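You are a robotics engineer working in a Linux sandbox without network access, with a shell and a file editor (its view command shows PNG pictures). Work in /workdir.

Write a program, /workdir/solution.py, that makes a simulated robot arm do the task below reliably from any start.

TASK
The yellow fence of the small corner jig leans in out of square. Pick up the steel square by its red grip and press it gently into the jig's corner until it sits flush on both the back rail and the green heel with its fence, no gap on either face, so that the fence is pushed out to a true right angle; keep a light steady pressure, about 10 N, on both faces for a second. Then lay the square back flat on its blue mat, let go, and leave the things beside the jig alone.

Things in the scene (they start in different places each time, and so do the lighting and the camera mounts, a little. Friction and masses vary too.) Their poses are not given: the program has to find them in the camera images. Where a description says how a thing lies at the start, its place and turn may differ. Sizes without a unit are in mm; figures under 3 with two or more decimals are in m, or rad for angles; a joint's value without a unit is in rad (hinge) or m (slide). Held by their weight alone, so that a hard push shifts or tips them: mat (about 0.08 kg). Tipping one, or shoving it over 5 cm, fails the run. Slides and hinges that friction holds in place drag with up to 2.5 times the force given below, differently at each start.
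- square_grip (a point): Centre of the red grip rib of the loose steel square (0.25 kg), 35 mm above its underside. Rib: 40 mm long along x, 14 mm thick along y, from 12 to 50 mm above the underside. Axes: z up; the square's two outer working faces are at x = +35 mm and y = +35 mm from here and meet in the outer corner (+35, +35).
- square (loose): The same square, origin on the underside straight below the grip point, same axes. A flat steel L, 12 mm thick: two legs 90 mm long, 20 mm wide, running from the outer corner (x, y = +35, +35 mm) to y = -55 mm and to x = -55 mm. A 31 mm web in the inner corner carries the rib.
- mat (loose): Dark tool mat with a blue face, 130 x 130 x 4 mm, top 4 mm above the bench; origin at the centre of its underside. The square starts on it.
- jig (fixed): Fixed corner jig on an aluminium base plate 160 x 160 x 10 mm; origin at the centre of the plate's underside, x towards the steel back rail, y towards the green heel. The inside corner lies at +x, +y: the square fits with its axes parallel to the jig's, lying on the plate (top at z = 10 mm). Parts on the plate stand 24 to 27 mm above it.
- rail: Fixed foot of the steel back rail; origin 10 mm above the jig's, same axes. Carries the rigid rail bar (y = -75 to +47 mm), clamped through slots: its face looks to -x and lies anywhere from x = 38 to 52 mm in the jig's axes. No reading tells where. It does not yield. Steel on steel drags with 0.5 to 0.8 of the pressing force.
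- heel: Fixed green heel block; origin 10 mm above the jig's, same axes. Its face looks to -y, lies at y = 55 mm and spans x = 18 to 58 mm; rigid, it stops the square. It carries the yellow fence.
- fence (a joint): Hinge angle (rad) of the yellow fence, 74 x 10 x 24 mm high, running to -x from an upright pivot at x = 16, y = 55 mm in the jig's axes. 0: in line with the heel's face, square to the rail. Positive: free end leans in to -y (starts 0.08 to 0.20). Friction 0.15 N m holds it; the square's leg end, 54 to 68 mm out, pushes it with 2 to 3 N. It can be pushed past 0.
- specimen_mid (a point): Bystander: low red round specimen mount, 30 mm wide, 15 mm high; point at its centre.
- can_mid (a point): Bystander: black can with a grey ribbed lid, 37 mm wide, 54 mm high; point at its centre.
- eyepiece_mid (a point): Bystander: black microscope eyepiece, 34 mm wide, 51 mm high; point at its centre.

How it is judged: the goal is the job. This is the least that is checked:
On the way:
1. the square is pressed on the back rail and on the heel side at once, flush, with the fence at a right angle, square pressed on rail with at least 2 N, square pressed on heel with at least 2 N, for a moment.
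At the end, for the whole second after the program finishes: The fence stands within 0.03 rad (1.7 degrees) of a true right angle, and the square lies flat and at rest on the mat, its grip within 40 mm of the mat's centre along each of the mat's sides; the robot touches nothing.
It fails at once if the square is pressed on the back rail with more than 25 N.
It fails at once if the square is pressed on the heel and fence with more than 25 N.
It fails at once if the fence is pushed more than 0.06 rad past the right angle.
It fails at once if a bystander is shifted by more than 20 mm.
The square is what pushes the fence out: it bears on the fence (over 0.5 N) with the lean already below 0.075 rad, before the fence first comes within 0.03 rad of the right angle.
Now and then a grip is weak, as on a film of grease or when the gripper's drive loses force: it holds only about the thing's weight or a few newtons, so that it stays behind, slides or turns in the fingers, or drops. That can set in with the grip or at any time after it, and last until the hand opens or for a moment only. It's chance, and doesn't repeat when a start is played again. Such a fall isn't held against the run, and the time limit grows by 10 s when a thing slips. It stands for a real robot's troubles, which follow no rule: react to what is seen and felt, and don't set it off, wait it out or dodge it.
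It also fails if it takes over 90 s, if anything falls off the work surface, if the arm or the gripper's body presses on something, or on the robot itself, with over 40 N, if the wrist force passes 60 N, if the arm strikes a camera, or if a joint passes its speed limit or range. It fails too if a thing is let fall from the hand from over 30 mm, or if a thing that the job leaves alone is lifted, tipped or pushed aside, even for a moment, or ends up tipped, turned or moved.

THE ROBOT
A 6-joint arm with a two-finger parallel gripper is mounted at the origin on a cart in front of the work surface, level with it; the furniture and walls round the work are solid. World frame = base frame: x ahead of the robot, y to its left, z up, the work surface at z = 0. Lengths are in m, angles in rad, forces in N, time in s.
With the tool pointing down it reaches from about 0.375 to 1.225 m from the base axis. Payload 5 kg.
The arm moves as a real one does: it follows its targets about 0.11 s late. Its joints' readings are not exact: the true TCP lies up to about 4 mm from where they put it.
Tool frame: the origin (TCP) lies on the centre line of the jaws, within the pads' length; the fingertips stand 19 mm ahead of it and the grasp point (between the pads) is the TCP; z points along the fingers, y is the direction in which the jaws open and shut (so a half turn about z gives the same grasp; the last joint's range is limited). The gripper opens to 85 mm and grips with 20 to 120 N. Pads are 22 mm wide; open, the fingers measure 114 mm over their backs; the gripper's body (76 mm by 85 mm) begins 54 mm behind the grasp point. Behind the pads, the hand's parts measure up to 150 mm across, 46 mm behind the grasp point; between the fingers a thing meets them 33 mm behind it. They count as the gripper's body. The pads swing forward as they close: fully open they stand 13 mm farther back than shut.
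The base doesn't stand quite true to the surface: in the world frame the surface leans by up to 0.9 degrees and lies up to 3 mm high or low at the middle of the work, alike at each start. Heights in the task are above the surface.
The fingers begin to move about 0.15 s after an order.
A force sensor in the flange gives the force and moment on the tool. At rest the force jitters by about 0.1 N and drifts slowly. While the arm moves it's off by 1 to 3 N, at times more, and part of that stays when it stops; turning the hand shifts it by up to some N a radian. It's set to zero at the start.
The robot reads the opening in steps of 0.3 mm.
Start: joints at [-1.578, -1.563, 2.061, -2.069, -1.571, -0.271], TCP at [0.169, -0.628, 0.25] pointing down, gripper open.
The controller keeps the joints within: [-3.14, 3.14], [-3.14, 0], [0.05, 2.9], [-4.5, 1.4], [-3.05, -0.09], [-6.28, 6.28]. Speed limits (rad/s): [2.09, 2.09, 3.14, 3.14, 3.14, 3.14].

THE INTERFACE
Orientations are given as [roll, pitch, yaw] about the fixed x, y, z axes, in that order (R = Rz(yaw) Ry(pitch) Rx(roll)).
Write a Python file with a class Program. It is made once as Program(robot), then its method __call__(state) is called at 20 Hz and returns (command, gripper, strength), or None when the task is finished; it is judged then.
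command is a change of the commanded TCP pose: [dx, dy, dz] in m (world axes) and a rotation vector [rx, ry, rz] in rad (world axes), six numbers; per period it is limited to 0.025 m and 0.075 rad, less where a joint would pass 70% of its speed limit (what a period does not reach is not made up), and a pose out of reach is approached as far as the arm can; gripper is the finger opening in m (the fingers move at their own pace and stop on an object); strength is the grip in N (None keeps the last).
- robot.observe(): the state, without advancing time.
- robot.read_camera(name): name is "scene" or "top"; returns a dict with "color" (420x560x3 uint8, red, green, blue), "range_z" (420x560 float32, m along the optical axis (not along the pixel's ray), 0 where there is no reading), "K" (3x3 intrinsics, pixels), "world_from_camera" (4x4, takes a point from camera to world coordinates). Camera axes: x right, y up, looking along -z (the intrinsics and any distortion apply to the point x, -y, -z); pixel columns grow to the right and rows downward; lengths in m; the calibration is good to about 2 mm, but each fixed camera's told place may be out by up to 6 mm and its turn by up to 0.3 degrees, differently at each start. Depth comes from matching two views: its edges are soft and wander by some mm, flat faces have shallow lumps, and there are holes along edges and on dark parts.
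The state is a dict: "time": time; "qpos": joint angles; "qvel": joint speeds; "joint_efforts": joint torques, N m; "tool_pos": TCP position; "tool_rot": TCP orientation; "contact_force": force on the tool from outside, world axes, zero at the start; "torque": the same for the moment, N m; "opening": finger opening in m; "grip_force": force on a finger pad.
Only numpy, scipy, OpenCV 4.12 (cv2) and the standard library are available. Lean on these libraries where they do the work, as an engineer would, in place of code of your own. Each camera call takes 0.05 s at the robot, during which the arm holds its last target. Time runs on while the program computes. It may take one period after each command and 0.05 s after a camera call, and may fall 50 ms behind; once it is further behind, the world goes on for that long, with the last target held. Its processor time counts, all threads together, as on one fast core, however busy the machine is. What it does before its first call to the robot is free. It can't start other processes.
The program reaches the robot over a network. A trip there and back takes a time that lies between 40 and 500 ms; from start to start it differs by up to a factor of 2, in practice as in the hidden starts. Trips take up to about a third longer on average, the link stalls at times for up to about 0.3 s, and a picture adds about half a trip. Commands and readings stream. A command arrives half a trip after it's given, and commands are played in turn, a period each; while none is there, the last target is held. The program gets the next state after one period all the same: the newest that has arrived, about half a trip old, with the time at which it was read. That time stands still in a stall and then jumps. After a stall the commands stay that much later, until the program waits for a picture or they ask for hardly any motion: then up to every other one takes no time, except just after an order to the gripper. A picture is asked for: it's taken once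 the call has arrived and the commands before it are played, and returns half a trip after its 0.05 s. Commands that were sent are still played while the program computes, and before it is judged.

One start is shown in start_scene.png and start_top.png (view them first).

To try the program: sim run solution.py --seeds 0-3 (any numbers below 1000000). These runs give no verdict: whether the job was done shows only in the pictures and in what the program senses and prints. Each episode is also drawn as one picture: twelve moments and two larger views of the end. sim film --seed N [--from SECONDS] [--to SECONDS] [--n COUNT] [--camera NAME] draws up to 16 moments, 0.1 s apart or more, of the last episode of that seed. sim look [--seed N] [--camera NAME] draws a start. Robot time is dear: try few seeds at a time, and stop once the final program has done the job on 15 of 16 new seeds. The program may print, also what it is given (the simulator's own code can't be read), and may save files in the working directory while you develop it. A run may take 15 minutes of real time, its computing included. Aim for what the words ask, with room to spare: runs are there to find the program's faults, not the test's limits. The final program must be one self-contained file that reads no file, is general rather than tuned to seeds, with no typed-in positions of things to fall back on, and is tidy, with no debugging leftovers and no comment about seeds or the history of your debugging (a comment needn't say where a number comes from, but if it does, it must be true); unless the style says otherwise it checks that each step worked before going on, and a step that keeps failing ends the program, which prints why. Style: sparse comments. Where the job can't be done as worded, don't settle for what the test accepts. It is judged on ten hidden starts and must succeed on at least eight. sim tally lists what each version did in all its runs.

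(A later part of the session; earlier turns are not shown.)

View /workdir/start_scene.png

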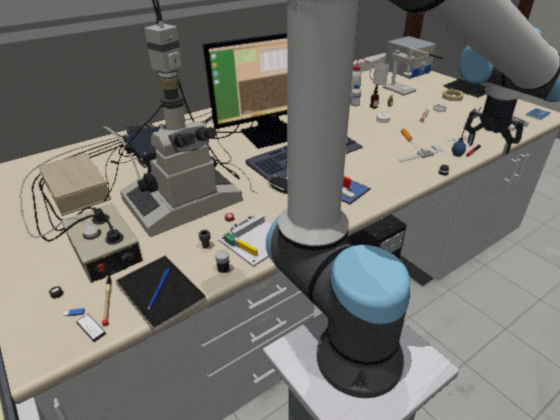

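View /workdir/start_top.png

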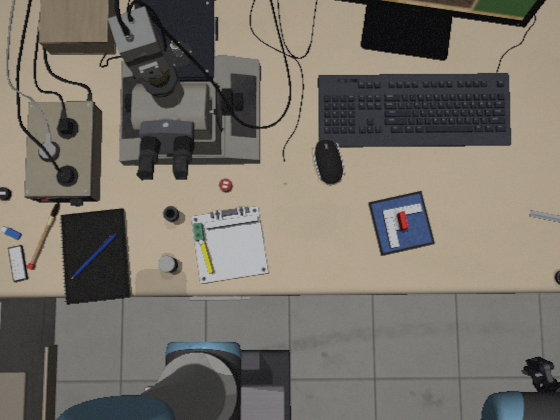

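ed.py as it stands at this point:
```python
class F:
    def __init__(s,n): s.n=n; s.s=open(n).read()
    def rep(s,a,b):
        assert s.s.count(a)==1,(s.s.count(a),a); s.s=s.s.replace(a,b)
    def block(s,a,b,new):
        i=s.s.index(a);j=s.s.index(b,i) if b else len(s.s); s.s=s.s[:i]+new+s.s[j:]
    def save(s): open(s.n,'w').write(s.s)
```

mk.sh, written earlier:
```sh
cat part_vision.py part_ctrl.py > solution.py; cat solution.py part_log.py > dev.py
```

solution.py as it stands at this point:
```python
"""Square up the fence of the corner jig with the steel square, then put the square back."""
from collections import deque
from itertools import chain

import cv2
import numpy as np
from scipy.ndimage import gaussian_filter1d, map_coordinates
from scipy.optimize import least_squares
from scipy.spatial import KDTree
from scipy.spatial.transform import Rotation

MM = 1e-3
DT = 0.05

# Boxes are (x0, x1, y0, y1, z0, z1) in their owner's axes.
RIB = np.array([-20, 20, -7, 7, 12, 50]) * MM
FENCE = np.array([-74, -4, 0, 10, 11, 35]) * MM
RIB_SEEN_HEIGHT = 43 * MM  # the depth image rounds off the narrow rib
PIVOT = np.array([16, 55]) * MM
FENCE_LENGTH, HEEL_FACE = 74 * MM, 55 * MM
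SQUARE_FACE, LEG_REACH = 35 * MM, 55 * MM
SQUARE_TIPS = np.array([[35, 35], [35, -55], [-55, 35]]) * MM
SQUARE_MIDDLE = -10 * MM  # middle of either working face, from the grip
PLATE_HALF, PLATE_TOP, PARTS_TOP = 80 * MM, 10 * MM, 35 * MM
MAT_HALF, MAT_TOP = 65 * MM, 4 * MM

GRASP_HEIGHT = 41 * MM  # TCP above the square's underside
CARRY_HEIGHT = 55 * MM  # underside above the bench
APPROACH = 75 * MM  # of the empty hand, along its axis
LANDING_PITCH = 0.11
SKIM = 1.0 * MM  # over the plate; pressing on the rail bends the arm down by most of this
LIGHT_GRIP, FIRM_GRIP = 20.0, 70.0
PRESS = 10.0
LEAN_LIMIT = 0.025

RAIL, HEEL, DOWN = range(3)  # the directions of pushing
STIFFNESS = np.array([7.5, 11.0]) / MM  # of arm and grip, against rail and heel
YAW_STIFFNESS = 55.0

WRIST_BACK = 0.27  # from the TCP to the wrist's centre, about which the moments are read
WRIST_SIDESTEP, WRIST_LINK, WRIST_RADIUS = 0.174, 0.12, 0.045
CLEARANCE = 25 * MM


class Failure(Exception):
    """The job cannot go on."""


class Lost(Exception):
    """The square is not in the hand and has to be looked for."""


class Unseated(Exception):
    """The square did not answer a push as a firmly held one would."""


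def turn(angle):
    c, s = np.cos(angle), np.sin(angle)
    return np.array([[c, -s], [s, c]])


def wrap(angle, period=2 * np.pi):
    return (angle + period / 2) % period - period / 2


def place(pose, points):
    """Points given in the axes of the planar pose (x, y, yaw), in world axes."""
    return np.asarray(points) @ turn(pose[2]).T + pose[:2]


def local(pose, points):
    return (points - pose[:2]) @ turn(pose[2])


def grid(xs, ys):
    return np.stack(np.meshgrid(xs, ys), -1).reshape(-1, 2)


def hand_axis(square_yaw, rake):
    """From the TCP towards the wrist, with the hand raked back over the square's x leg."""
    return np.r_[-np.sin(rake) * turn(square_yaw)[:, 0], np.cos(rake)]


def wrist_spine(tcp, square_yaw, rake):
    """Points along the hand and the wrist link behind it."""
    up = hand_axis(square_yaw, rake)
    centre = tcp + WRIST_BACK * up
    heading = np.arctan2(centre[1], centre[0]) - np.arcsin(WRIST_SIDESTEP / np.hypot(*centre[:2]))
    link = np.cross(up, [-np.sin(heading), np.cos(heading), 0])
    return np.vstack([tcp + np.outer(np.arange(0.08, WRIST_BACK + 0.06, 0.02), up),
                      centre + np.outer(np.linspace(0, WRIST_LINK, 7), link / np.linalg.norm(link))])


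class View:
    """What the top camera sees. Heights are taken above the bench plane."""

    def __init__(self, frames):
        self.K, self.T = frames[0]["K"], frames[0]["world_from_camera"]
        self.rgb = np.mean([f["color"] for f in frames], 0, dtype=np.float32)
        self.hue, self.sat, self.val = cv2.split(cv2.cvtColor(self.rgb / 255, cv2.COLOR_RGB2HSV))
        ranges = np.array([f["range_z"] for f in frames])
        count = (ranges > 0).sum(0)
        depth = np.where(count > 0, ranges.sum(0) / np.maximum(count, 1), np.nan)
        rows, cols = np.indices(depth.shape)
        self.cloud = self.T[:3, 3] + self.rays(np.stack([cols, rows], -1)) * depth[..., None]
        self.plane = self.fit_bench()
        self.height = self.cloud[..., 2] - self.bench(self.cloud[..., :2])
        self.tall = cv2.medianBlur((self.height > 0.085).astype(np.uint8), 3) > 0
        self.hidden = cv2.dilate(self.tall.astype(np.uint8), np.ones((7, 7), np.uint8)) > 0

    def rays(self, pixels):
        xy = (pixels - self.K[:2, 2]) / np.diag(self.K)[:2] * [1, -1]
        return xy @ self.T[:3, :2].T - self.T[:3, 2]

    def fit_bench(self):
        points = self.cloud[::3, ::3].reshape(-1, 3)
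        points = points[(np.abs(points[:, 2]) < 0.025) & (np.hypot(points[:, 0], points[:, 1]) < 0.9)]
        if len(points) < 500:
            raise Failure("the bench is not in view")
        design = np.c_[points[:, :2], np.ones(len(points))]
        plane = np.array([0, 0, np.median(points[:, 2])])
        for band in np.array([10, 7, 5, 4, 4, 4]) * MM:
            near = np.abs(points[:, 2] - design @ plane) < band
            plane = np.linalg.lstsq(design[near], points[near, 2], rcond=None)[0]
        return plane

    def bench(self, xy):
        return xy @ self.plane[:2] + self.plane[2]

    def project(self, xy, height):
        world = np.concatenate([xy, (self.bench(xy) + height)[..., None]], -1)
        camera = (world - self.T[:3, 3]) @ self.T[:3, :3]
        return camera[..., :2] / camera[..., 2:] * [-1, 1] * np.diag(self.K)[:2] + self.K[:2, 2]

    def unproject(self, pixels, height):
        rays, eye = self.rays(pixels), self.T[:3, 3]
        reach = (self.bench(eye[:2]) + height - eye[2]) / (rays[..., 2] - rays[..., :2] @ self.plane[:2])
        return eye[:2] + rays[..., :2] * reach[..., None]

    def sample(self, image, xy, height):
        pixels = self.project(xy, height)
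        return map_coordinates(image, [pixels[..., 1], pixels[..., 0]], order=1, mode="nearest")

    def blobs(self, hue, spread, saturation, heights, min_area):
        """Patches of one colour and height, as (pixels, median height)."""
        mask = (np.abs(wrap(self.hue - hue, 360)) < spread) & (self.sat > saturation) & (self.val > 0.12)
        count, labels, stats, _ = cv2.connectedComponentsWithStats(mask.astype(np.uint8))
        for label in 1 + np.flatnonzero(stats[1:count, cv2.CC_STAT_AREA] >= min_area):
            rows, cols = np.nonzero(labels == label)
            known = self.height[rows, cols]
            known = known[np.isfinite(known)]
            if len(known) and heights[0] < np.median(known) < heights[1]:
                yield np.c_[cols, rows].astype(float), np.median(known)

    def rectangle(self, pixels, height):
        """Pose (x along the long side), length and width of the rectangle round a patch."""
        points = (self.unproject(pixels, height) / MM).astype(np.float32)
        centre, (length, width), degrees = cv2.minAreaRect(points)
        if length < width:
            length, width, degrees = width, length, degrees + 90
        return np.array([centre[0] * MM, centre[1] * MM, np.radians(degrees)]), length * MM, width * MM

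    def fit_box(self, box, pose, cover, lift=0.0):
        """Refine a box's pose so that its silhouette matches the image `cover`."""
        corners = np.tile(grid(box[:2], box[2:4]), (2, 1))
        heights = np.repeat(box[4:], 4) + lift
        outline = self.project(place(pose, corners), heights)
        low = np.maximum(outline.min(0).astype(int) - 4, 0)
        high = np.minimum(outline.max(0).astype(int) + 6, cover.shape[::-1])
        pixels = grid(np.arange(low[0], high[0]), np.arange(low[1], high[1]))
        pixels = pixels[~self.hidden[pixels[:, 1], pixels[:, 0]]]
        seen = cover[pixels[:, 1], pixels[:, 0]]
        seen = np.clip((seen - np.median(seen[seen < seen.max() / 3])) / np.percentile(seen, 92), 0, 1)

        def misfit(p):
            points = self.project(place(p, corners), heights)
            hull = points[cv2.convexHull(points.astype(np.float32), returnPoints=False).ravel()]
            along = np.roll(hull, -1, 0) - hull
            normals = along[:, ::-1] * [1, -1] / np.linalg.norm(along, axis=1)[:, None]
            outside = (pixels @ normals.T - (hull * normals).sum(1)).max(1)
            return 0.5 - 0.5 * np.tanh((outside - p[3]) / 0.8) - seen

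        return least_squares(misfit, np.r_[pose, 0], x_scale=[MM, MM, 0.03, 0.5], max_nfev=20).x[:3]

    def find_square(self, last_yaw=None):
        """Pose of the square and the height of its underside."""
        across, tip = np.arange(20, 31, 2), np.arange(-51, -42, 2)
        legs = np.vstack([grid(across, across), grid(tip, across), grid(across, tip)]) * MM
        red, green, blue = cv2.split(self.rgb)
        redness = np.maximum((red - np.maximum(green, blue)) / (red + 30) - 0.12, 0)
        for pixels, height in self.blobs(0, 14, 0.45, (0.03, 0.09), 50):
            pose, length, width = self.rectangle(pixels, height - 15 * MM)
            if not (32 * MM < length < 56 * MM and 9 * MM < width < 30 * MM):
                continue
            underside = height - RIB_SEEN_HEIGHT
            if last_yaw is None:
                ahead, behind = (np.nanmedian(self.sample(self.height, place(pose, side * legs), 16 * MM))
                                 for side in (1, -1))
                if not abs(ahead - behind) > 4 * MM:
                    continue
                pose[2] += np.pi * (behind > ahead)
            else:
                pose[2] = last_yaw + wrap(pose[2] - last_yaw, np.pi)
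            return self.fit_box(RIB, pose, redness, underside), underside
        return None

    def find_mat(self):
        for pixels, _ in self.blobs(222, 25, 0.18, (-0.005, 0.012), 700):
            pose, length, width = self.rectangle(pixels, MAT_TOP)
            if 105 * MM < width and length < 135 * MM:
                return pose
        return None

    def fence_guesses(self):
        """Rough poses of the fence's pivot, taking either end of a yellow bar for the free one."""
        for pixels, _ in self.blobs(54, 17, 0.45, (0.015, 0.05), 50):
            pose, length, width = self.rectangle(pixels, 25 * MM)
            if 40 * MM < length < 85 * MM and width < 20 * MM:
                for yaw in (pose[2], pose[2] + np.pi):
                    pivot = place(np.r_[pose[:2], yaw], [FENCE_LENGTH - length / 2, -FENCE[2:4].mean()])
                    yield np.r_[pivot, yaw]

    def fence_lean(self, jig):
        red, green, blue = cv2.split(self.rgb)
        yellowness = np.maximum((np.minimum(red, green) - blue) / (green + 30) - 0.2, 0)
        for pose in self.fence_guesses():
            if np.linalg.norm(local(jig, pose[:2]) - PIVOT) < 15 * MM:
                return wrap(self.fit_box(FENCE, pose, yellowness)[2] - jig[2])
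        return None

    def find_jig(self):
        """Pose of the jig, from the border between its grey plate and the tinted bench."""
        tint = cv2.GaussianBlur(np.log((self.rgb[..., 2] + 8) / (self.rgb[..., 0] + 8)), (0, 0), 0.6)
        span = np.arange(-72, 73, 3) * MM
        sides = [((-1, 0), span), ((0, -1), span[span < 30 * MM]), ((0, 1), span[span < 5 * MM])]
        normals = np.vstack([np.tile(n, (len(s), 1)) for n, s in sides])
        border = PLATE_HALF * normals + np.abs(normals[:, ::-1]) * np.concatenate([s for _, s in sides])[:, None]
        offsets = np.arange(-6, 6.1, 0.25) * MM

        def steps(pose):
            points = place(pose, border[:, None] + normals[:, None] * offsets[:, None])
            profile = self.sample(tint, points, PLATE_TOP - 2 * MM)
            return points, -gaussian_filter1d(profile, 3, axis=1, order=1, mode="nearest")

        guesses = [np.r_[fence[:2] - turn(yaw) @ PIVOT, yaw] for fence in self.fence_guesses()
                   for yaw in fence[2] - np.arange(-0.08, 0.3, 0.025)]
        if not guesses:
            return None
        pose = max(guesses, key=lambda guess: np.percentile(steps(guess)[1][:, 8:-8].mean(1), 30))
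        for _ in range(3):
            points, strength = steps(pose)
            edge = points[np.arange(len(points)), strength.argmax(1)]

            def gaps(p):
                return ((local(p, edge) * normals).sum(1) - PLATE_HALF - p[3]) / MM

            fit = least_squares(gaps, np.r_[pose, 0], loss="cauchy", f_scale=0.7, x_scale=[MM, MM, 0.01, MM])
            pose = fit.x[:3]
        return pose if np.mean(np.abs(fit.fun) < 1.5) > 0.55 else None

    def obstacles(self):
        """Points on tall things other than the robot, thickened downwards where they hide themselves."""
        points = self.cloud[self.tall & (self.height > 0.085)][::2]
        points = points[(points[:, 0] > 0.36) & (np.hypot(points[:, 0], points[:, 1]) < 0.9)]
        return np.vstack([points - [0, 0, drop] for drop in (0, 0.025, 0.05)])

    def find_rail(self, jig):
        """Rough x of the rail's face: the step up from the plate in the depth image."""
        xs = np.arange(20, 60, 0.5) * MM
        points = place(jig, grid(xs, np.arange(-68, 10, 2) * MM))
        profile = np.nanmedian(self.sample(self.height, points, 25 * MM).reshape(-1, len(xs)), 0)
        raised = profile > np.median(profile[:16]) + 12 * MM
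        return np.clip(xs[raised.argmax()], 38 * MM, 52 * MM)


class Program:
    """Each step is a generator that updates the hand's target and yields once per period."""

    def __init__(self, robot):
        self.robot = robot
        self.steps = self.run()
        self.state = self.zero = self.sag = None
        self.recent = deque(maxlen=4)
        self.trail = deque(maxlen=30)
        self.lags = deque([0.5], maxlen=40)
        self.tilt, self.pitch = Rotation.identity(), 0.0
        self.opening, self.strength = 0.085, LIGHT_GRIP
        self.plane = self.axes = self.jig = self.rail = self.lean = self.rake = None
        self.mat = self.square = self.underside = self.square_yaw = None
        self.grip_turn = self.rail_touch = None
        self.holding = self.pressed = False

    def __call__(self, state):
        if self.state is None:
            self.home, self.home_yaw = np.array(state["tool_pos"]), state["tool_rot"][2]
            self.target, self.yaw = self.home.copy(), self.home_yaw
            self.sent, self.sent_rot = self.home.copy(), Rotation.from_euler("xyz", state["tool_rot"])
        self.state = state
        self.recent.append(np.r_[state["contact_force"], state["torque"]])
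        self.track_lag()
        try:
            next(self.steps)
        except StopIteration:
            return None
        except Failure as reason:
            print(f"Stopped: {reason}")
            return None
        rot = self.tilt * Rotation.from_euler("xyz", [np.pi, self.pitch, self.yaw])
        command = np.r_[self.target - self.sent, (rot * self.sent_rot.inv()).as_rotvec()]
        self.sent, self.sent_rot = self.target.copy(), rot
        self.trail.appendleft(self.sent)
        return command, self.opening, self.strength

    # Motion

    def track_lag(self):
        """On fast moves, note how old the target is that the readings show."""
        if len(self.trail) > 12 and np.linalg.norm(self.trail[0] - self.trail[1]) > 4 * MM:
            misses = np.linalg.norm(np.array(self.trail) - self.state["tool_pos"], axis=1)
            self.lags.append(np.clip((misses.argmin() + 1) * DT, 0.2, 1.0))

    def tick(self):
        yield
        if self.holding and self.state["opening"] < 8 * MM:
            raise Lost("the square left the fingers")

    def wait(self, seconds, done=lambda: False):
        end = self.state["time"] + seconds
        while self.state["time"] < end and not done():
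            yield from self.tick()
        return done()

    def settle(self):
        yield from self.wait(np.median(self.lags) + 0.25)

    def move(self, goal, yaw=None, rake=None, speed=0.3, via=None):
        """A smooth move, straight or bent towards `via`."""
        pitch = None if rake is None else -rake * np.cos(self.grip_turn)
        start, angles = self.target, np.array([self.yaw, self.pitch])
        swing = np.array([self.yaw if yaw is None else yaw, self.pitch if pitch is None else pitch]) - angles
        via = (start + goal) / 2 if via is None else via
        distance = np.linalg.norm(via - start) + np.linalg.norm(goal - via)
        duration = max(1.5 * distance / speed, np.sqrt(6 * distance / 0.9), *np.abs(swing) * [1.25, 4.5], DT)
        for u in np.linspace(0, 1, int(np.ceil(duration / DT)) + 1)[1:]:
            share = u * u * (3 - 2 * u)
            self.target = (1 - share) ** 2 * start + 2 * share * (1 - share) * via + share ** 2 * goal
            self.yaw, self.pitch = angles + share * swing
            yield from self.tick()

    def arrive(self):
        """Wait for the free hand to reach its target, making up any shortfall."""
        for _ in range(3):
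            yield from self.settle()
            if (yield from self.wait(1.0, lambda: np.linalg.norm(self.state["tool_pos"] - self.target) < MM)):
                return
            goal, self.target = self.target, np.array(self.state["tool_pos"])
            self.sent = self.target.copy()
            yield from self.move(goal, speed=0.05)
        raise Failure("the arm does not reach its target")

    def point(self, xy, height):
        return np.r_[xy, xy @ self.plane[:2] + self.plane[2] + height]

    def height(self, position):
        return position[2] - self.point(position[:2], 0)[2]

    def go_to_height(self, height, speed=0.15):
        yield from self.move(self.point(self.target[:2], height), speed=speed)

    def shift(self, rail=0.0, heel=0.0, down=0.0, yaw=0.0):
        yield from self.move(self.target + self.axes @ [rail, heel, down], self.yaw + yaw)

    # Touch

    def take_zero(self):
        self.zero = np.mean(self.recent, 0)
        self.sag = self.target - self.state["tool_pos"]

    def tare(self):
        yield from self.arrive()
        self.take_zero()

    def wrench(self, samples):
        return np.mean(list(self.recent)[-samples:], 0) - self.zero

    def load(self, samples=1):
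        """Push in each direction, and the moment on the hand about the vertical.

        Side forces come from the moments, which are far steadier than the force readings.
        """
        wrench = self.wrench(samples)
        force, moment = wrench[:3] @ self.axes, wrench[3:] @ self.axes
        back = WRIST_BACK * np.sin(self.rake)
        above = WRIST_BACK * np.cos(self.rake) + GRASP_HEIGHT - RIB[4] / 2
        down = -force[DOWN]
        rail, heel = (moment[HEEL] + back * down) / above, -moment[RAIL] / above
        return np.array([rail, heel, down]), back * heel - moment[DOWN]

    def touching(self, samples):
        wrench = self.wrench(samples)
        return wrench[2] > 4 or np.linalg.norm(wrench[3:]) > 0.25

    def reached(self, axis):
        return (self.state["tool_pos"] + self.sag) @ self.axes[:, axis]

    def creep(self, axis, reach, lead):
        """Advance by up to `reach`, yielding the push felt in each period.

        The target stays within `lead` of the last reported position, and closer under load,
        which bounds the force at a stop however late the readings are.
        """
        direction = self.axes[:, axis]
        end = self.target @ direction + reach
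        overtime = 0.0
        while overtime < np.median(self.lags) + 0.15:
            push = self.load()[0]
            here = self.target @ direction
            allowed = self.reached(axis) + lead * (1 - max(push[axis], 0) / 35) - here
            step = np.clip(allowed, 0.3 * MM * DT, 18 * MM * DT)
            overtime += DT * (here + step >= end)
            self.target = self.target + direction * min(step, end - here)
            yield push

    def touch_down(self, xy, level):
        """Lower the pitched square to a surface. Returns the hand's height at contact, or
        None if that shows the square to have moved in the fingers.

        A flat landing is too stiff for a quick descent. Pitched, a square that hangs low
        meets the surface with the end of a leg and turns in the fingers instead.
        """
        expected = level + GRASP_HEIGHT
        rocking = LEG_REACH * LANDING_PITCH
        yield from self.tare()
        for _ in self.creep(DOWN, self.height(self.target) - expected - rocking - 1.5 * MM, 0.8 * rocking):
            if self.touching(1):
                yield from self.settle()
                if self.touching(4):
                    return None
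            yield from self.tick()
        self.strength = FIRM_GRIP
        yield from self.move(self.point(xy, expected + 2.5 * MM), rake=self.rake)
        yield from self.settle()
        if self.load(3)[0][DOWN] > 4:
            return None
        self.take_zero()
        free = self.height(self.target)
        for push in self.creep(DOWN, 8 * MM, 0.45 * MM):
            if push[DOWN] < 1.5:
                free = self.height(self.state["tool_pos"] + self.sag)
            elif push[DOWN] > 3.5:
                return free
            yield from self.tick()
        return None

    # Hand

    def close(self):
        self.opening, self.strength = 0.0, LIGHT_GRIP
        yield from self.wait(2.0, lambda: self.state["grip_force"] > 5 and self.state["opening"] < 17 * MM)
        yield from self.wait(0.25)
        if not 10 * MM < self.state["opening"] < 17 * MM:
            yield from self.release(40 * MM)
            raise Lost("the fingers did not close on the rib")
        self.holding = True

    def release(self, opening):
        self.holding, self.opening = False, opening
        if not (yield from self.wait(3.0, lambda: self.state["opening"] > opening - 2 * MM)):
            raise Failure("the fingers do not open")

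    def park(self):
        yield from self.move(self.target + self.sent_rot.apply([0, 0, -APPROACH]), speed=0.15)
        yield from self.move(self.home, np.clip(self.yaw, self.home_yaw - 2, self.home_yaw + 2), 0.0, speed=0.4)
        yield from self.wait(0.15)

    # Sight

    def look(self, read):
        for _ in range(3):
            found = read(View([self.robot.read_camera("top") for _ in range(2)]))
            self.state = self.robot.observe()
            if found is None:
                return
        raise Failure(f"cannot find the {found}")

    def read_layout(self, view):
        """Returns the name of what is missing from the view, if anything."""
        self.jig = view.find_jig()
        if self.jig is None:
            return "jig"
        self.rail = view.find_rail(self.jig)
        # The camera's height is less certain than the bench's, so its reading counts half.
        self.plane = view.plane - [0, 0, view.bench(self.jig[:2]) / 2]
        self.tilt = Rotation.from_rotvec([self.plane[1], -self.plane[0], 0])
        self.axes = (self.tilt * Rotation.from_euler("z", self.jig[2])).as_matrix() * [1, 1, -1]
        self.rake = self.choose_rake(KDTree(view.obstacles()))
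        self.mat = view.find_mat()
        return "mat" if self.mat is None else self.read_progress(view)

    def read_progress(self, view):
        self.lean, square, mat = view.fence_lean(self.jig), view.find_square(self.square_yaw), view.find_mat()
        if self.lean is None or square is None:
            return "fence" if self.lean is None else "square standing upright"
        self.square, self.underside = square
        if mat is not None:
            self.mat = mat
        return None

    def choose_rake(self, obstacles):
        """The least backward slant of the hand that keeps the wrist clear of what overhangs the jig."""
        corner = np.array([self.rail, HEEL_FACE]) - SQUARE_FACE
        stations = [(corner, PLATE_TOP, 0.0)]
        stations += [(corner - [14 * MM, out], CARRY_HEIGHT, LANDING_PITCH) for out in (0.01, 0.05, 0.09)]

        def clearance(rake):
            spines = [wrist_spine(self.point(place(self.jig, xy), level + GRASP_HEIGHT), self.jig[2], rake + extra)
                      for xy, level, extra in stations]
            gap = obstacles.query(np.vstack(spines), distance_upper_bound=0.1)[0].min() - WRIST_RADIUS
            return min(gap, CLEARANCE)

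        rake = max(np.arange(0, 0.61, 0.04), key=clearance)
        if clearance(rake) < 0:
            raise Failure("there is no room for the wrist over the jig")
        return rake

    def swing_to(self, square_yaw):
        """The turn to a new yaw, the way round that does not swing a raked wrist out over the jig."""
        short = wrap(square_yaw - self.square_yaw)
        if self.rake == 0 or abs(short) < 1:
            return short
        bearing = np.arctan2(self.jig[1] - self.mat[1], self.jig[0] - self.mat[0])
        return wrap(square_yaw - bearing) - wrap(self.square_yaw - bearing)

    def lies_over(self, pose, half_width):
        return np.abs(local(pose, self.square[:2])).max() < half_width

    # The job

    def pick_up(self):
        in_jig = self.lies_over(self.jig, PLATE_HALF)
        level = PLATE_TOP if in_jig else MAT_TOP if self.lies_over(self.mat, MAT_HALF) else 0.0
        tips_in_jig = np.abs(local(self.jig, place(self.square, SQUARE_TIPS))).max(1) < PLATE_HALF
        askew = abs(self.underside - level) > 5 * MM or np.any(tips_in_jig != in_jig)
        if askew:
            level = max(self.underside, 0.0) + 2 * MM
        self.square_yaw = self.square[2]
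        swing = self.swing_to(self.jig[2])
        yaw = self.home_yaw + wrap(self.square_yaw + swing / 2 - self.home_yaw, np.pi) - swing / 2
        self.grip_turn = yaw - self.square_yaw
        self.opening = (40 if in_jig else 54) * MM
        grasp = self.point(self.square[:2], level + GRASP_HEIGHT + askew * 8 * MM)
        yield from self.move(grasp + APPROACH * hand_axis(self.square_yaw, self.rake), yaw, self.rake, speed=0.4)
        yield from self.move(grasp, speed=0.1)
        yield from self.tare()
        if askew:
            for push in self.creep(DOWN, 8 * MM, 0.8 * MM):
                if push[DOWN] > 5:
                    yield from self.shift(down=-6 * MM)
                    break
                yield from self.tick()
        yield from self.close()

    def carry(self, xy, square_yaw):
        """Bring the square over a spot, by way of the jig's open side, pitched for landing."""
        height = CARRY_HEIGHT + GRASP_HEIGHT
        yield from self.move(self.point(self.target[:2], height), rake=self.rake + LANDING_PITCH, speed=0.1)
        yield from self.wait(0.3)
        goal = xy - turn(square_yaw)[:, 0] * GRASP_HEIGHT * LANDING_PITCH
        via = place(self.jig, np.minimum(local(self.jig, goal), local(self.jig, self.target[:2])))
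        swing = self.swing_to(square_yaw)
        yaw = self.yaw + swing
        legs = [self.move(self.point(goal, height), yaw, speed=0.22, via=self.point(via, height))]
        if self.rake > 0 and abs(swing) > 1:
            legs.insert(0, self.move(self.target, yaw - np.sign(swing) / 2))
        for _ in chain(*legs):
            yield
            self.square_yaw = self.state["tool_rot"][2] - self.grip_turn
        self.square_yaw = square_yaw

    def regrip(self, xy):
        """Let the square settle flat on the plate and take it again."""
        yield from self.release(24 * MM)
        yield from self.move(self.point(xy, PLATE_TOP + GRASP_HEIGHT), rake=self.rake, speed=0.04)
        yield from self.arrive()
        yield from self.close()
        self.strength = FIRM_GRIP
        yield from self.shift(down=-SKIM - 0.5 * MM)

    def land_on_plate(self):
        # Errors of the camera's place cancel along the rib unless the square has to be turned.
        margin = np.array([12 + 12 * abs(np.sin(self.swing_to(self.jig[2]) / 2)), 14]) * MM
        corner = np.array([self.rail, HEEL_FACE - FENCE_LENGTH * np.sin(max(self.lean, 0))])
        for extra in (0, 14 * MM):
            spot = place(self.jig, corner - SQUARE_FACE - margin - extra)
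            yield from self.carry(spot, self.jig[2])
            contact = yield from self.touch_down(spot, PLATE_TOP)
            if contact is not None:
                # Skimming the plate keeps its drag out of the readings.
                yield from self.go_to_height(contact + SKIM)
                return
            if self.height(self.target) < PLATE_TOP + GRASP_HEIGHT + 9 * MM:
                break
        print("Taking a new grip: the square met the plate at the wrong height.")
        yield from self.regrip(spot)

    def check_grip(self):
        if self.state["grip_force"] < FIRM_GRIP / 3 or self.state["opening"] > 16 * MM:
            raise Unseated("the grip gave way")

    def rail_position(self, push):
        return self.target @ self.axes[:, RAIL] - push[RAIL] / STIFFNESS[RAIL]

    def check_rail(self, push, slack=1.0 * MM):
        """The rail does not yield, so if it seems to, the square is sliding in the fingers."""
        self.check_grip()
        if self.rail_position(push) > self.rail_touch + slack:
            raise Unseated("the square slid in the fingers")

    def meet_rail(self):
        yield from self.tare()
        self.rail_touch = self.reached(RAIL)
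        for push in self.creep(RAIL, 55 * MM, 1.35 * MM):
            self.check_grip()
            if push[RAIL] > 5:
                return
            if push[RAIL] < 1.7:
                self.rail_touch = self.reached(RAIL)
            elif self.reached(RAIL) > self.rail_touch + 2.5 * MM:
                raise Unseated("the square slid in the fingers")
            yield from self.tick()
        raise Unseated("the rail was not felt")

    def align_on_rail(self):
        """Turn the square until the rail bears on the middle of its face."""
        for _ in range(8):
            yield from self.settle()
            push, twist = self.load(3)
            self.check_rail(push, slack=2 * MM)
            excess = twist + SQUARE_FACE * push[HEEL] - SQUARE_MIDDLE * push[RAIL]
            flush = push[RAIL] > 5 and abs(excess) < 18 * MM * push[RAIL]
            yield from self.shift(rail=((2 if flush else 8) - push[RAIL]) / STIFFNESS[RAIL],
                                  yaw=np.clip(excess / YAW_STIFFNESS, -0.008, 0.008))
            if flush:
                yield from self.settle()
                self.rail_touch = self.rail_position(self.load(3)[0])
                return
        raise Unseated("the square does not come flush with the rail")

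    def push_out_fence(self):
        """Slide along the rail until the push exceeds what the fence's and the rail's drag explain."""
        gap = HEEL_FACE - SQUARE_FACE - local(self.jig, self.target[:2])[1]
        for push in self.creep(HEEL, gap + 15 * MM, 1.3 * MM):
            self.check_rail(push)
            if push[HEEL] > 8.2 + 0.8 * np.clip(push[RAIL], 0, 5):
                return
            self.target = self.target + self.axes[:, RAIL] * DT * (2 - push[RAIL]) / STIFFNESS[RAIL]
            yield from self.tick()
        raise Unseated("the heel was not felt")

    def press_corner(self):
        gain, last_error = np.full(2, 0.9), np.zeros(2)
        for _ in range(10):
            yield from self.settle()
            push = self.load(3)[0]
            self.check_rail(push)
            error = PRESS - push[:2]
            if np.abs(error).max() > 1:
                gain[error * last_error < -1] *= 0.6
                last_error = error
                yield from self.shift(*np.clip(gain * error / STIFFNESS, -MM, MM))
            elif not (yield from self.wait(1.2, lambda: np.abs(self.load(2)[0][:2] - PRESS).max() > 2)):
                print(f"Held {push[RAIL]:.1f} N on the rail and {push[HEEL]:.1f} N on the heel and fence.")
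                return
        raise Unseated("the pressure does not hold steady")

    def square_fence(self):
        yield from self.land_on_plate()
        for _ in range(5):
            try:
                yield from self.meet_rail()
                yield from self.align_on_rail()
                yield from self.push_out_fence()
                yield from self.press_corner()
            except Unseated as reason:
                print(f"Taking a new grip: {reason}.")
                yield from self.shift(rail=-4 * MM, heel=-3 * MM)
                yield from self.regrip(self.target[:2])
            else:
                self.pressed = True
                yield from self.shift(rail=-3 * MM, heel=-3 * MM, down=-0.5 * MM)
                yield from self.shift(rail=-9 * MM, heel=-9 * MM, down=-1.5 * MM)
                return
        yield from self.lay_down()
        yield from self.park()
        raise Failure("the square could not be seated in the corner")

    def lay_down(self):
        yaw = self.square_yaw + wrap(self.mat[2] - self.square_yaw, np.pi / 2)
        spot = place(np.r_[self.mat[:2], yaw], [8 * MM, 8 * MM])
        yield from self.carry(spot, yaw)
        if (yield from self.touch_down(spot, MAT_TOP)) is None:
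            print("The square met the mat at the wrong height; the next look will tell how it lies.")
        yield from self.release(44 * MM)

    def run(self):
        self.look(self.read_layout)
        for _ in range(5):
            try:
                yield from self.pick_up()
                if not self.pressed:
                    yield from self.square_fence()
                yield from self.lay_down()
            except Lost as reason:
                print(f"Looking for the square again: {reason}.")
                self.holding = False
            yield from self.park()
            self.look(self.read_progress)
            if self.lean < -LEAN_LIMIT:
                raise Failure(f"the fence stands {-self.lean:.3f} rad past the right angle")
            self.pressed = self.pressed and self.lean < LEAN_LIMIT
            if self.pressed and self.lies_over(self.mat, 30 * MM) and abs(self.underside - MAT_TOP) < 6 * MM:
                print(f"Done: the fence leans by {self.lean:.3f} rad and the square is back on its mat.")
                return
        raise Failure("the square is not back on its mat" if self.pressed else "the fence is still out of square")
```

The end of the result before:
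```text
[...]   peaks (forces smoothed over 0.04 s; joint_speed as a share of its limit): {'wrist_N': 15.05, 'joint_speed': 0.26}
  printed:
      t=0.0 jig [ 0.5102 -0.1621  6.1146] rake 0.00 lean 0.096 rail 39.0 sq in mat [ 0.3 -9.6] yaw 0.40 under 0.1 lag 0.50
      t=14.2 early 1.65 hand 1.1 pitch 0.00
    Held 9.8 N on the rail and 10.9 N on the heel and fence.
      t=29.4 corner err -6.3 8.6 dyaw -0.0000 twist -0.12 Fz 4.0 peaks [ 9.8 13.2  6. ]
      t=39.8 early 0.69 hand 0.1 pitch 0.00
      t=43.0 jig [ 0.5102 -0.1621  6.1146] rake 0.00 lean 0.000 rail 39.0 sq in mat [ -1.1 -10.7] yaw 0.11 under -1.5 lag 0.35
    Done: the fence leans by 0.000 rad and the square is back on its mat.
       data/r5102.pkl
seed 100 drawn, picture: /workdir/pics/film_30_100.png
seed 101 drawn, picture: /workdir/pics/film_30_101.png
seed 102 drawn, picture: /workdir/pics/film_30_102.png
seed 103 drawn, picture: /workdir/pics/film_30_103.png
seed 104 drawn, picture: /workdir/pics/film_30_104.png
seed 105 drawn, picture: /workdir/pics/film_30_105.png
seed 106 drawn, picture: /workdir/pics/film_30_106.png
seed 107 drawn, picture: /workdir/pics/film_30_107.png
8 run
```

```bash
cd /workdir; python3 - <<'E'
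from ed import F
f=F('part_vision.py')
f.rep("RIB_SEEN_HEIGHT = 43","RIB_SEEN_HEIGHT = 42")
f.rep("self.cloud[self.tall & (self.height > 0.085)]","self.cloud[self.tall & np.isfinite(self.height)]")
f.rep("        points = points[(points[:, 0] > 0.36) &","        points = points[(points[:, 0] > 0.36) & (points[:, 2] > 0.08) &")
f.rep("& (np.hypot(points[:, 0], points[:, 1]) < 0.9)]\n        return","& (np.hypot(*points.T[:2]) < 0.9)]\n        return")
f.rep("def local(pose, points):\n",'def local(pose, points):\n    """The inverse of `place`."""\n')
f.save()
f=F('part_ctrl.py')
f.rep("        self.grip_turn = self.rail_touch = None\n","        self.grip_turn = self.rail_touch = None\n        self.camera_error = np.zeros(2)\n")
f.rep('''        gap = HEEL_FACE - SQUARE_FACE - local(self.jig, self.target[:2])[1]
        for push in self.creep(HEEL, gap + 15 * MM, 1.3 * MM):
''','''        seen_stop = place(self.jig, [0, HEEL_FACE - SQUARE_FACE]) @ self.axes[:2, HEEL]
        for push in self.creep(HEEL, seen_stop - self.reached(HEEL) + 22 * MM, 1.3 * MM):
''')
f.rep('''np.clip(push[RAIL], 0, 5):
                return
''','''np.clip(push[RAIL], 0, 5):
                self.camera_error = self.axes[:2, HEEL] * (self.reached(HEEL) - seen_stop)
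                return
''')
f.rep("grasp = self.point(self.square[:2],","grasp = self.point(self.square[:2] + self.camera_error,")
f.rep("[8 * MM, 8 * MM])\n","[8 * MM, 8 * MM]) + self.camera_error\n")
f.rep("abs(self.underside - level) > 5 * MM","abs(self.underside - level) > 6 * MM")
f.rep("abs(self.underside - MAT_TOP) < 6 * MM","abs(self.underside - MAT_TOP) < 7 * MM")
f.rep('''    def read_progress(self, view):
''','''    def read_progress(self, view):
        """Returns the name of what is missing from the view, if anything."""
''')
f.block("    def look(","    def read_layout",'''    def look(self, read):
        for _ in range(3):
            missing = read(View([self.robot.read_camera("top") for _ in range(2)]))
            self.state = self.robot.observe()
            if missing is None:
                return
        raise Failure(f"cannot find the {missing}")

''')
f.save()
E
sh mk.sh; sed -n 322,500p solution.py; awk 'length>120' solution.py
```

```bash
cd /workdir; sim run solution.py --seeds 200-207
```

```text
            self.lags.append(np.clip((misses.argmin() + 1) * DT, 0.2, 1.0))

    def tick(self):
        yield
        if self.holding and self.state["opening"] < 8 * MM:
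            raise Lost("the square left the fingers")

    def wait(self, seconds, done=lambda: False):
        end = self.state["time"] + seconds
        while self.state["time"] < end and not done():
            yield from self.tick()
        return done()

    def settle(self):
        yield from self.wait(np.median(self.lags) + 0.25)

    def move(self, goal, yaw=None, rake=None, speed=0.3, via=None):
        """A smooth move, straight or bent towards `via`."""
        pitch = None if rake is None else -rake * np.cos(self.grip_turn)
        start, angles = self.target, np.array([self.yaw, self.pitch])
        swing = np.array([self.yaw if yaw is None else yaw, self.pitch if pitch is None else pitch]) - angles
        via = (start + goal) / 2 if via is None else via
        distance = np.linalg.norm(via - start) + np.linalg.norm(goal - via)
        duration = max(1.5 * distance / speed, np.sqrt(6 * distance / 0.9), *np.abs(swing) * [1.25, 4.5], DT)
        for u in np.linspace(0, 1, int(np.ceil(duration / DT)) + 1)[1:]:
            share = u * u * (3 - 2 * u)
            self.target = (1 - share) ** 2 * start + 2 * share * (1 - share) * via + share ** 2 * goal
            self.yaw, self.pitch = angles + share * swing
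            yield from self.tick()

    def arrive(self):
        """Wait for the free hand to reach its target, making up any shortfall."""
        for _ in range(3):
            yield from self.settle()
            if (yield from self.wait(1.0, lambda: np.linalg.norm(self.state["tool_pos"] - self.target) < MM)):
                return
            goal, self.target = self.target, np.array(self.state["tool_pos"])
            self.sent = self.target.copy()
            yield from self.move(goal, speed=0.05)
        raise Failure("the arm does not reach its target")

    def point(self, xy, height):
        return np.r_[xy, xy @ self.plane[:2] + self.plane[2] + height]

    def height(self, position):
        return position[2] - self.point(position[:2], 0)[2]

    def go_to_height(self, height, speed=0.15):
        yield from self.move(self.point(self.target[:2], height), speed=speed)

    def shift(self, rail=0.0, heel=0.0, down=0.0, yaw=0.0):
        yield from self.move(self.target + self.axes @ [rail, heel, down], self.yaw + yaw)

    # Touch

    def take_zero(self):
        self.zero = np.mean(self.recent, 0)
        self.sag = self.target - self.state["tool_pos"]

    def tare(self):
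        yield from self.arrive()
        self.take_zero()

    def wrench(self, samples):
        return np.mean(list(self.recent)[-samples:], 0) - self.zero

    def load(self, samples=1):
        """Push in each direction, and the moment on the hand about the vertical.

        Side forces come from the moments, which are far steadier than the force readings.
        """
        wrench = self.wrench(samples)
        force, moment = wrench[:3] @ self.axes, wrench[3:] @ self.axes
        back = WRIST_BACK * np.sin(self.rake)
        above = WRIST_BACK * np.cos(self.rake) + GRASP_HEIGHT - RIB[4] / 2
        down = -force[DOWN]
        rail, heel = (moment[HEEL] + back * down) / above, -moment[RAIL] / above
        return np.array([rail, heel, down]), back * heel - moment[DOWN]

    def touching(self, samples):
        wrench = self.wrench(samples)
        return wrench[2] > 4 or np.linalg.norm(wrench[3:]) > 0.25

    def reached(self, axis):
        return (self.state["tool_pos"] + self.sag) @ self.axes[:, axis]

    def creep(self, axis, reach, lead):
        """Advance by up to `reach`, yielding the push felt in each period.

        The target stays within `lead` of the last reported position, and closer under load,
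        which bounds the force at a stop however late the readings are.
        """
        direction = self.axes[:, axis]
        end = self.target @ direction + reach
        overtime = 0.0
        while overtime < np.median(self.lags) + 0.15:
            push = self.load()[0]
            here = self.target @ direction
            allowed = self.reached(axis) + lead * (1 - max(push[axis], 0) / 35) - here
            step = np.clip(allowed, 0.3 * MM * DT, 18 * MM * DT)
            overtime += DT * (here + step >= end)
            self.target = self.target + direction * min(step, end - here)
            yield push

    def touch_down(self, xy, level):
        """Lower the pitched square to a surface. Returns the hand's height at contact, or
        None if that shows the square to have moved in the fingers.

        A flat landing is too stiff for a quick descent. Pitched, a square that hangs low
        meets the surface with the end of a leg and turns in the fingers instead.
        """
        expected = level + GRASP_HEIGHT
        rocking = LEG_REACH * LANDING_PITCH
        yield from self.tare()
        for _ in self.creep(DOWN, self.height(self.target) - expected - rocking - 1.5 * MM, 0.8 * rocking):
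            if self.touching(1):
                yield from self.settle()
                if self.touching(4):
                    return None
            yield from self.tick()
        self.strength = FIRM_GRIP
        yield from self.move(self.point(xy, expected + 2.5 * MM), rake=self.rake)
        yield from self.settle()
        if self.load(3)[0][DOWN] > 4:
            return None
        self.take_zero()
        free = self.height(self.target)
        for push in self.creep(DOWN, 8 * MM, 0.45 * MM):
            if push[DOWN] < 1.5:
                free = self.height(self.state["tool_pos"] + self.sag)
            elif push[DOWN] > 3.5:
                return free
            yield from self.tick()
        return None

    # Hand

    def close(self):
        self.opening, self.strength = 0.0, LIGHT_GRIP
        yield from self.wait(2.0, lambda: self.state["grip_force"] > 5 and self.state["opening"] < 17 * MM)
        yield from self.wait(0.25)
        if not 10 * MM < self.state["opening"] < 17 * MM:
            yield from self.release(40 * MM)
            raise Lost("the fingers did not close on the rib")
        self.holding = True

    def release(self, opening):
        self.holding, self.opening = False, opening
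        if not (yield from self.wait(3.0, lambda: self.state["opening"] > opening - 2 * MM)):
            raise Failure("the fingers do not open")

    def park(self):
        yield from self.move(self.target + self.sent_rot.apply([0, 0, -APPROACH]), speed=0.15)
        yield from self.move(self.home, np.clip(self.yaw, self.home_yaw - 2, self.home_yaw + 2), 0.0, speed=0.4)
        yield from self.wait(0.15)

    # Sight

    def look(self, read):
        for _ in range(3):
            missing = read(View([self.robot.read_camera("top") for _ in range(2)]))
            self.state = self.robot.observe()
            if missing is None:
                return
        raise Failure(f"cannot find the {missing}")

    def read_layout(self, view):
        """Returns the name of what is missing from the view, if anything."""
        self.jig = view.find_jig()
        if self.jig is None:
            return "jig"
        self.rail = view.find_rail(self.jig)
        # The camera's height is less certain than the bench's, so its reading counts half.
        self.plane = view.plane - [0, 0, view.bench(self.jig[:2]) / 2]
        self.tilt = Rotation.from_rotvec([self.plane[1], -self.plane[0], 0])
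        self.axes = (self.tilt * Rotation.from_euler("z", self.jig[2])).as_matrix() * [1, 1, -1]
        self.rake = self.choose_rake(KDTree(view.obstacles()))
        self.mat = view.find_mat()
        return "mat" if self.mat is None else self.read_progress(view)
```

```text
seed 200: ran (58.32 s, 0.05 s of it while the program computed)
  peaks (forces smoothed over 0.04 s; joint_speed as a share of its limit): {'wrist_N': 15.06, 'joint_speed': 0.26}
  printed:
    Held 10.0 N on the rail and 10.5 N on the heel and fence.
    Done: the fence leans by 0.002 rad and the square is back on its mat.
seed 201: ran (50.33 s, 0.06 s of it while the program computed)
  peaks (forces smoothed over 0.04 s; joint_speed as a share of its limit): {'wrist_N': 16.61, 'joint_speed': 0.29}
  printed:
    Held 9.4 N on the rail and 10.9 N on the heel and fence.
    Done: the fence leans by -0.006 rad and the square is back on its mat.
seed 202: ran (47.85 s, 0.07 s of it while the program computed)
  peaks (forces smoothed over 0.04 s; joint_speed as a share of its limit): {'wrist_N': 15.59, 'joint_speed': 0.31}
  printed:
    Held 10.6 N on the rail and 10.9 N on the heel and fence.
    Done: the fence leans by 0.001 rad and the square is back on its mat.
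seed 203: ran (48.82 s, 0.11 s of it while the program computed)
  peaks (forces smoothed over 0.04 s; joint_speed as a share of its limit): {'wrist_N': 16.52, 'joint_speed': 0.3}
  printed:
    Held 9.6 N on the rail and 10.7 N on the heel and fence.
    Done: the fence leans by -0.002 rad and the square is back on its mat.
seed 204: ran (48.18 s, 0.07 s of it while the program computed)
  peaks (forces smoothed over 0.04 s; joint_speed as a share of its limit): {'wrist_N': 15.65, 'joint_speed': 0.38}
  printed:
    Held 9.4 N on the rail and 10.1 N on the heel and fence.
    Done: the fence leans by -0.004 rad and the square is back on its mat.
seed 205: ran (57.48 s, 0.09 s of it while the program computed)
  peaks (forces smoothed over 0.04 s; joint_speed as a share of its limit): {'wrist_N': 14.54, 'joint_speed': 0.27}
  printed:
    Held 9.9 N on the rail and 10.3 N on the heel and fence.
    Done: the fence leans by 0.005 rad and the square is back on its mat.
seed 206: ran (50.66 s, 0.06 s of it while the program computed)
  peaks (forces smoothed over 0.04 s; joint_speed as a share of its limit): {'wrist_N': 17.61, 'joint_speed': 0.29}
  printed:
    Held 10.0 N on the rail and 10.0 N on the heel and fence.
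    Done: the fence leans by -0.000 rad and the square is back on its mat.
seed 207: ran (58.32 s, 0.07 s of it while the program computed)
  peaks (forces smoothed over 0.04 s; joint_speed as a share of its limit): {'wrist_N': 15.08, 'joint_speed': 0.27}
  printed:
    Held 9.6 N on the rail and 10.1 N on the heel and fence.
    Done: the fence leans by 0.002 rad and the square is back on its mat.
seed 200 drawn, picture: /workdir/pics/film_38_200.png
seed 201 drawn, picture: /workdir/pics/film_38_201.png
seed 202 drawn, picture: /workdir/pics/film_38_202.png
seed 203 drawn, picture: /workdir/pics/film_38_203.png
seed 204 drawn, picture: /workdir/pics/film_38_204.png
seed 205 drawn, picture: /workdir/pics/film_38_205.png
seed 206 drawn, picture: /workdir/pics/film_38_206.png
seed 207 drawn, picture: /workdir/pics/film_38_207.png
8 run
```

```bash
cd /workdir; sim run solution.py --seeds 208-215
```

```text
seed 208: ran (53.04 s, 0.07 s of it while the program computed)
  peaks (forces smoothed over 0.04 s; joint_speed as a share of its limit): {'wrist_N': 16.86, 'joint_speed': 0.29}
  printed:
    Held 10.2 N on the rail and 10.0 N on the heel and fence.
    Done: the fence leans by -0.001 rad and the square is back on its mat.
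seed 209: ran (50.42 s, 0.07 s of it while the program computed)
  peaks (forces smoothed over 0.04 s; joint_speed as a share of its limit): {'wrist_N': 14.11, 'joint_speed': 0.3}
  printed:
    Taking a new grip: the square met the plate at the wrong height.
    Held 9.8 N on the rail and 9.9 N on the heel and fence.
    Done: the fence leans by 0.003 rad and the square is back on its mat.
seed 210: ran (53.62 s, 0.07 s of it while the program computed)
  peaks (forces smoothed over 0.04 s; joint_speed as a share of its limit): {'wrist_N': 15.8, 'joint_speed': 0.25}
  printed:
    Held 10.3 N on the rail and 9.6 N on the heel and fence.
    Done: the fence leans by 0.002 rad and the square is back on its mat.
seed 211: ran (59.25 s, 0.07 s of it while the program computed)
  peaks (forces smoothed over 0.04 s; joint_speed as a share of its limit): {'wrist_N': 15.88, 'joint_speed': 0.3}
  printed:
    Held 9.6 N on the rail and 10.1 N on the heel and fence.
    Done: the fence leans by 0.000 rad and the square is back on its mat.
seed 212: ran (50.4 s, 0.07 s of it while the program computed)
  peaks (forces smoothed over 0.04 s; joint_speed as a share of its limit): {'wrist_N': 15.75, 'joint_speed': 0.29}
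  printed:
    Held 10.0 N on the rail and 10.9 N on the heel and fence.
    Done: the fence leans by 0.002 rad and the square is back on its mat.
seed 213: ran (46.65 s, 0.05 s of it while the program computed)
  peaks (forces smoothed over 0.04 s; joint_speed as a share of its limit): {'wrist_N': 15.22, 'joint_speed': 0.31}
  printed:
    Held 10.4 N on the rail and 10.5 N on the heel and fence.
    Done: the fence leans by -0.003 rad and the square is back on its mat.
seed 214: ran (65.04 s, 0.07 s of it while the program computed)
  peaks (forces smoothed over 0.04 s; joint_speed as a share of its limit): {'wrist_N': 14.26, 'joint_speed': 0.28}
  printed:
    Taking a new grip: the square met the plate at the wrong height.
    Taking a new grip: the square slid in the fingers.
    Held 9.2 N on the rail and 10.4 N on the heel and fence.
    Done: the fence leans by 0.008 rad and the square is back on its mat.
seed 215: ran (54.1 s, 0.06 s of it while the program computed)
  peaks (forces smoothed over 0.04 s; joint_speed as a share of its limit): {'wrist_N': 14.99, 'joint_speed': 0.35}
  printed:
    Held 9.6 N on the rail and 10.3 N on the heel and fence.
    Done: the fence leans by 0.003 rad and the square is back on its mat.
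seed 208 drawn, picture: /workdir/pics/film_46_208.png
seed 209 drawn, picture: /workdir/pics/film_46_209.png
seed 210 drawn, picture: /workdir/pics/film_46_210.png
seed 211 drawn, picture: /workdir/pics/film_46_211.png
seed 212 drawn, picture: /workdir/pics/film_46_212.png
seed 213 drawn, picture: /workdir/pics/film_46_213.png
seed 214 drawn, picture: /workdir/pics/film_46_214.png
seed 215 drawn, picture: /workdir/pics/film_46_215.png
8 run
```

```bash
cd /workdir; python3 - <<'E'
import cv2,glob,numpy as np
ims=[]
for s in range(200,216):
    im=cv2.imread(glob.glob(f'pics/film_*_{s}.png')[0])[815:995,140:480]
    ims.append(cv2.putText(cv2.resize(im,None,fx=1.4,fy=1.4,interpolation=cv2.INTER_CUBIC),str(s),(4,244),0,.6,(0,0,255),2))
cv2.imwrite('a.png',np.vstack([np.hstack(ims[i:i+4]) for i in range(0,16,4)]))
E
sim tally; grep -nE "pickle|open\(|seed" solution.py
```

View /workdir/a.png

```text
versions 1-1: 6 runs
version 2, exp.py: 1 runs, on seeds 2; peak wrist force 10 N, highest fall 0 mm, largest shift of a thing to be left alone 0 mm
version 3, exp.py: 1 runs, on seeds 2; peak wrist force 15 N, highest fall 0 mm, largest shift of a thing to be left alone 0 mm
version 4, fuse.py: 1 runs, on seeds 1; peak wrist force 60 N, highest fall 0 mm, largest shift of a thing to be left alone 0 mm
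version 5, dev.py: 1 runs, on seeds 0; peak wrist force 28 N, highest fall 0 mm, largest shift of a thing to be left alone 0 mm
version 6, fuse.py: 1 runs, on seeds 1; peak wrist force 55 N, highest fall 0 mm, largest shift of a thing to be left alone 0 mm
version 7, dev.py: 4 runs, on seeds 0-3; peak wrist force 15 N, highest fall 0 mm, largest shift of a thing to be left alone 0 mm
version 8, dev.py: 4 runs, on seeds 1,10,12,27; peak wrist force 16 N, highest fall 0 mm, largest shift of a thing to be left alone 0 mm
version 9, injC.py: 1 runs, on seeds 20; peak wrist force 20 N, highest fall 0 mm, largest shift of a thing to be left alone 0 mm
version 10, injA.py: 1 runs, on seeds 19; peak wrist force 20 N, highest fall 1 mm, largest shift of a thing to be left alone 0 mm
version 11, injB.py: 1 runs, on seeds 17; peak wrist force 17 N, highest fall 8 mm, largest shift of a thing to be left alone 0 mm
version 12, dev.py: 8 runs, on seeds 100-107; peak wrist force 19 N, highest fall 0 mm, largest shift of a thing to be left alone 0 mm
version 13, solution.py as it stands: 16 runs, on seeds 200-215; peak wrist force 18 N, highest fall 1 mm, largest shift of a thing to be left alone 0 mm
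```

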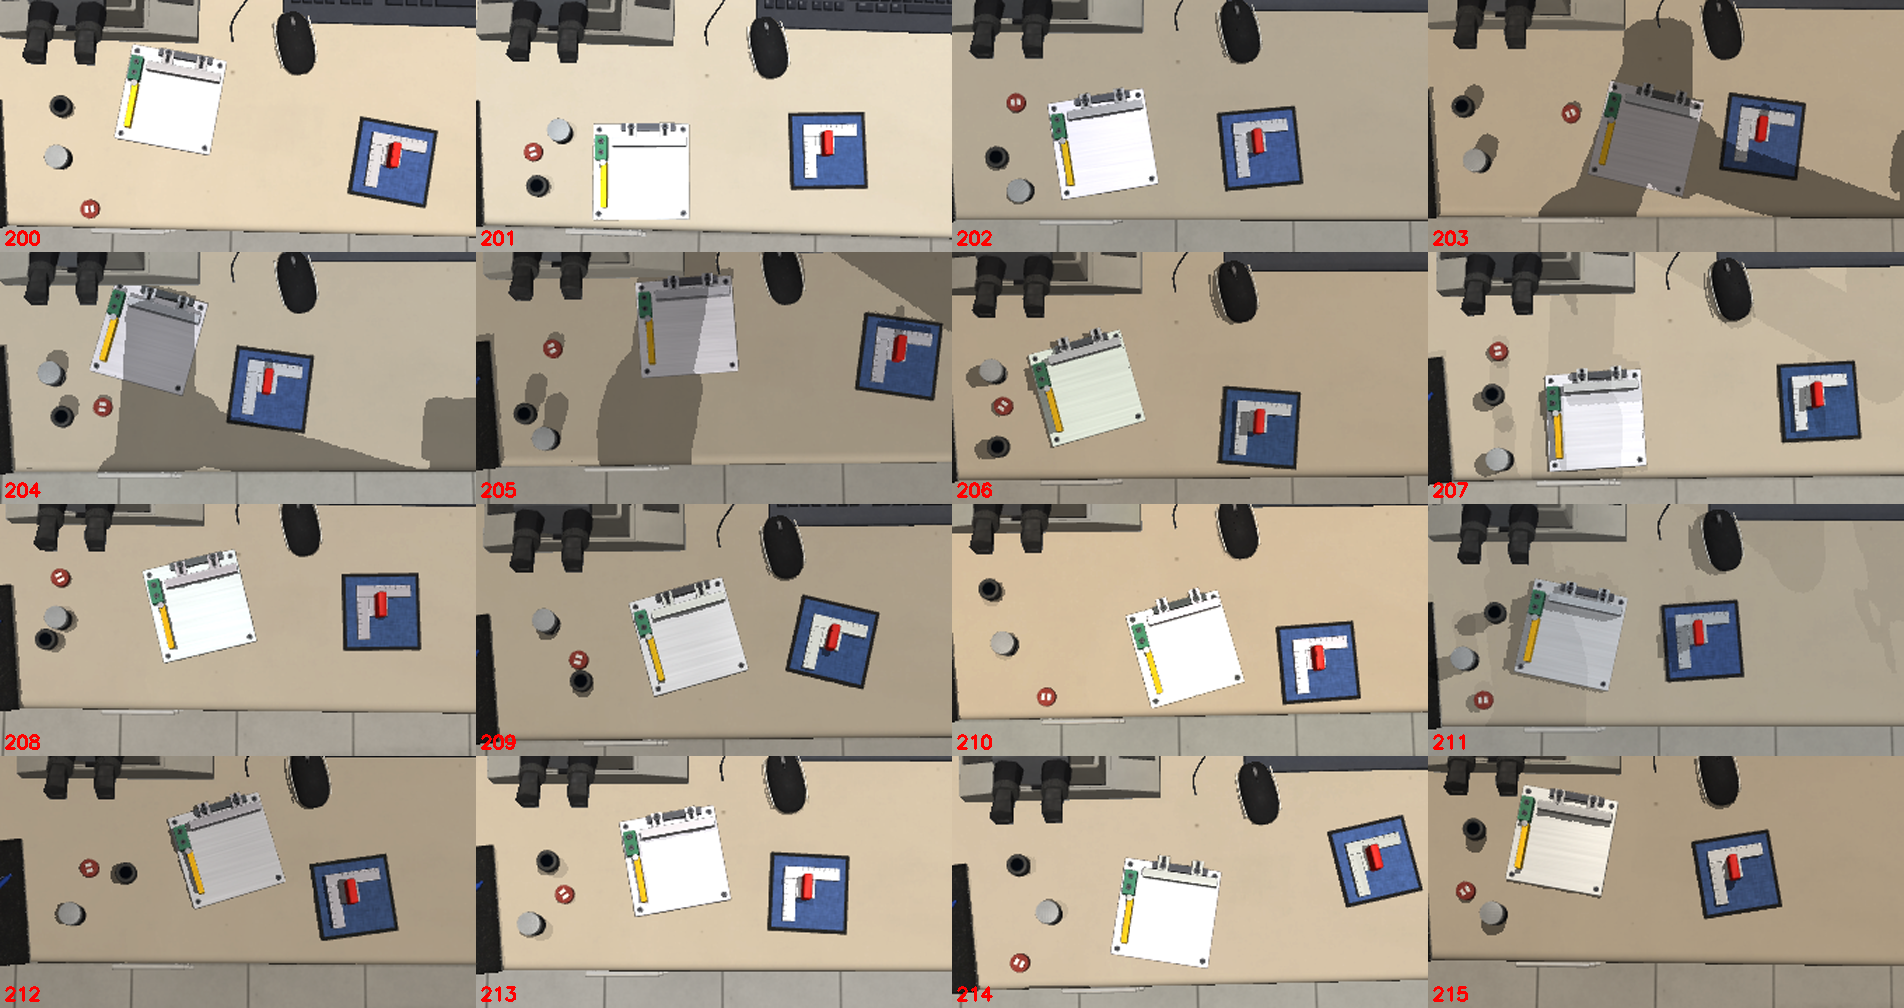

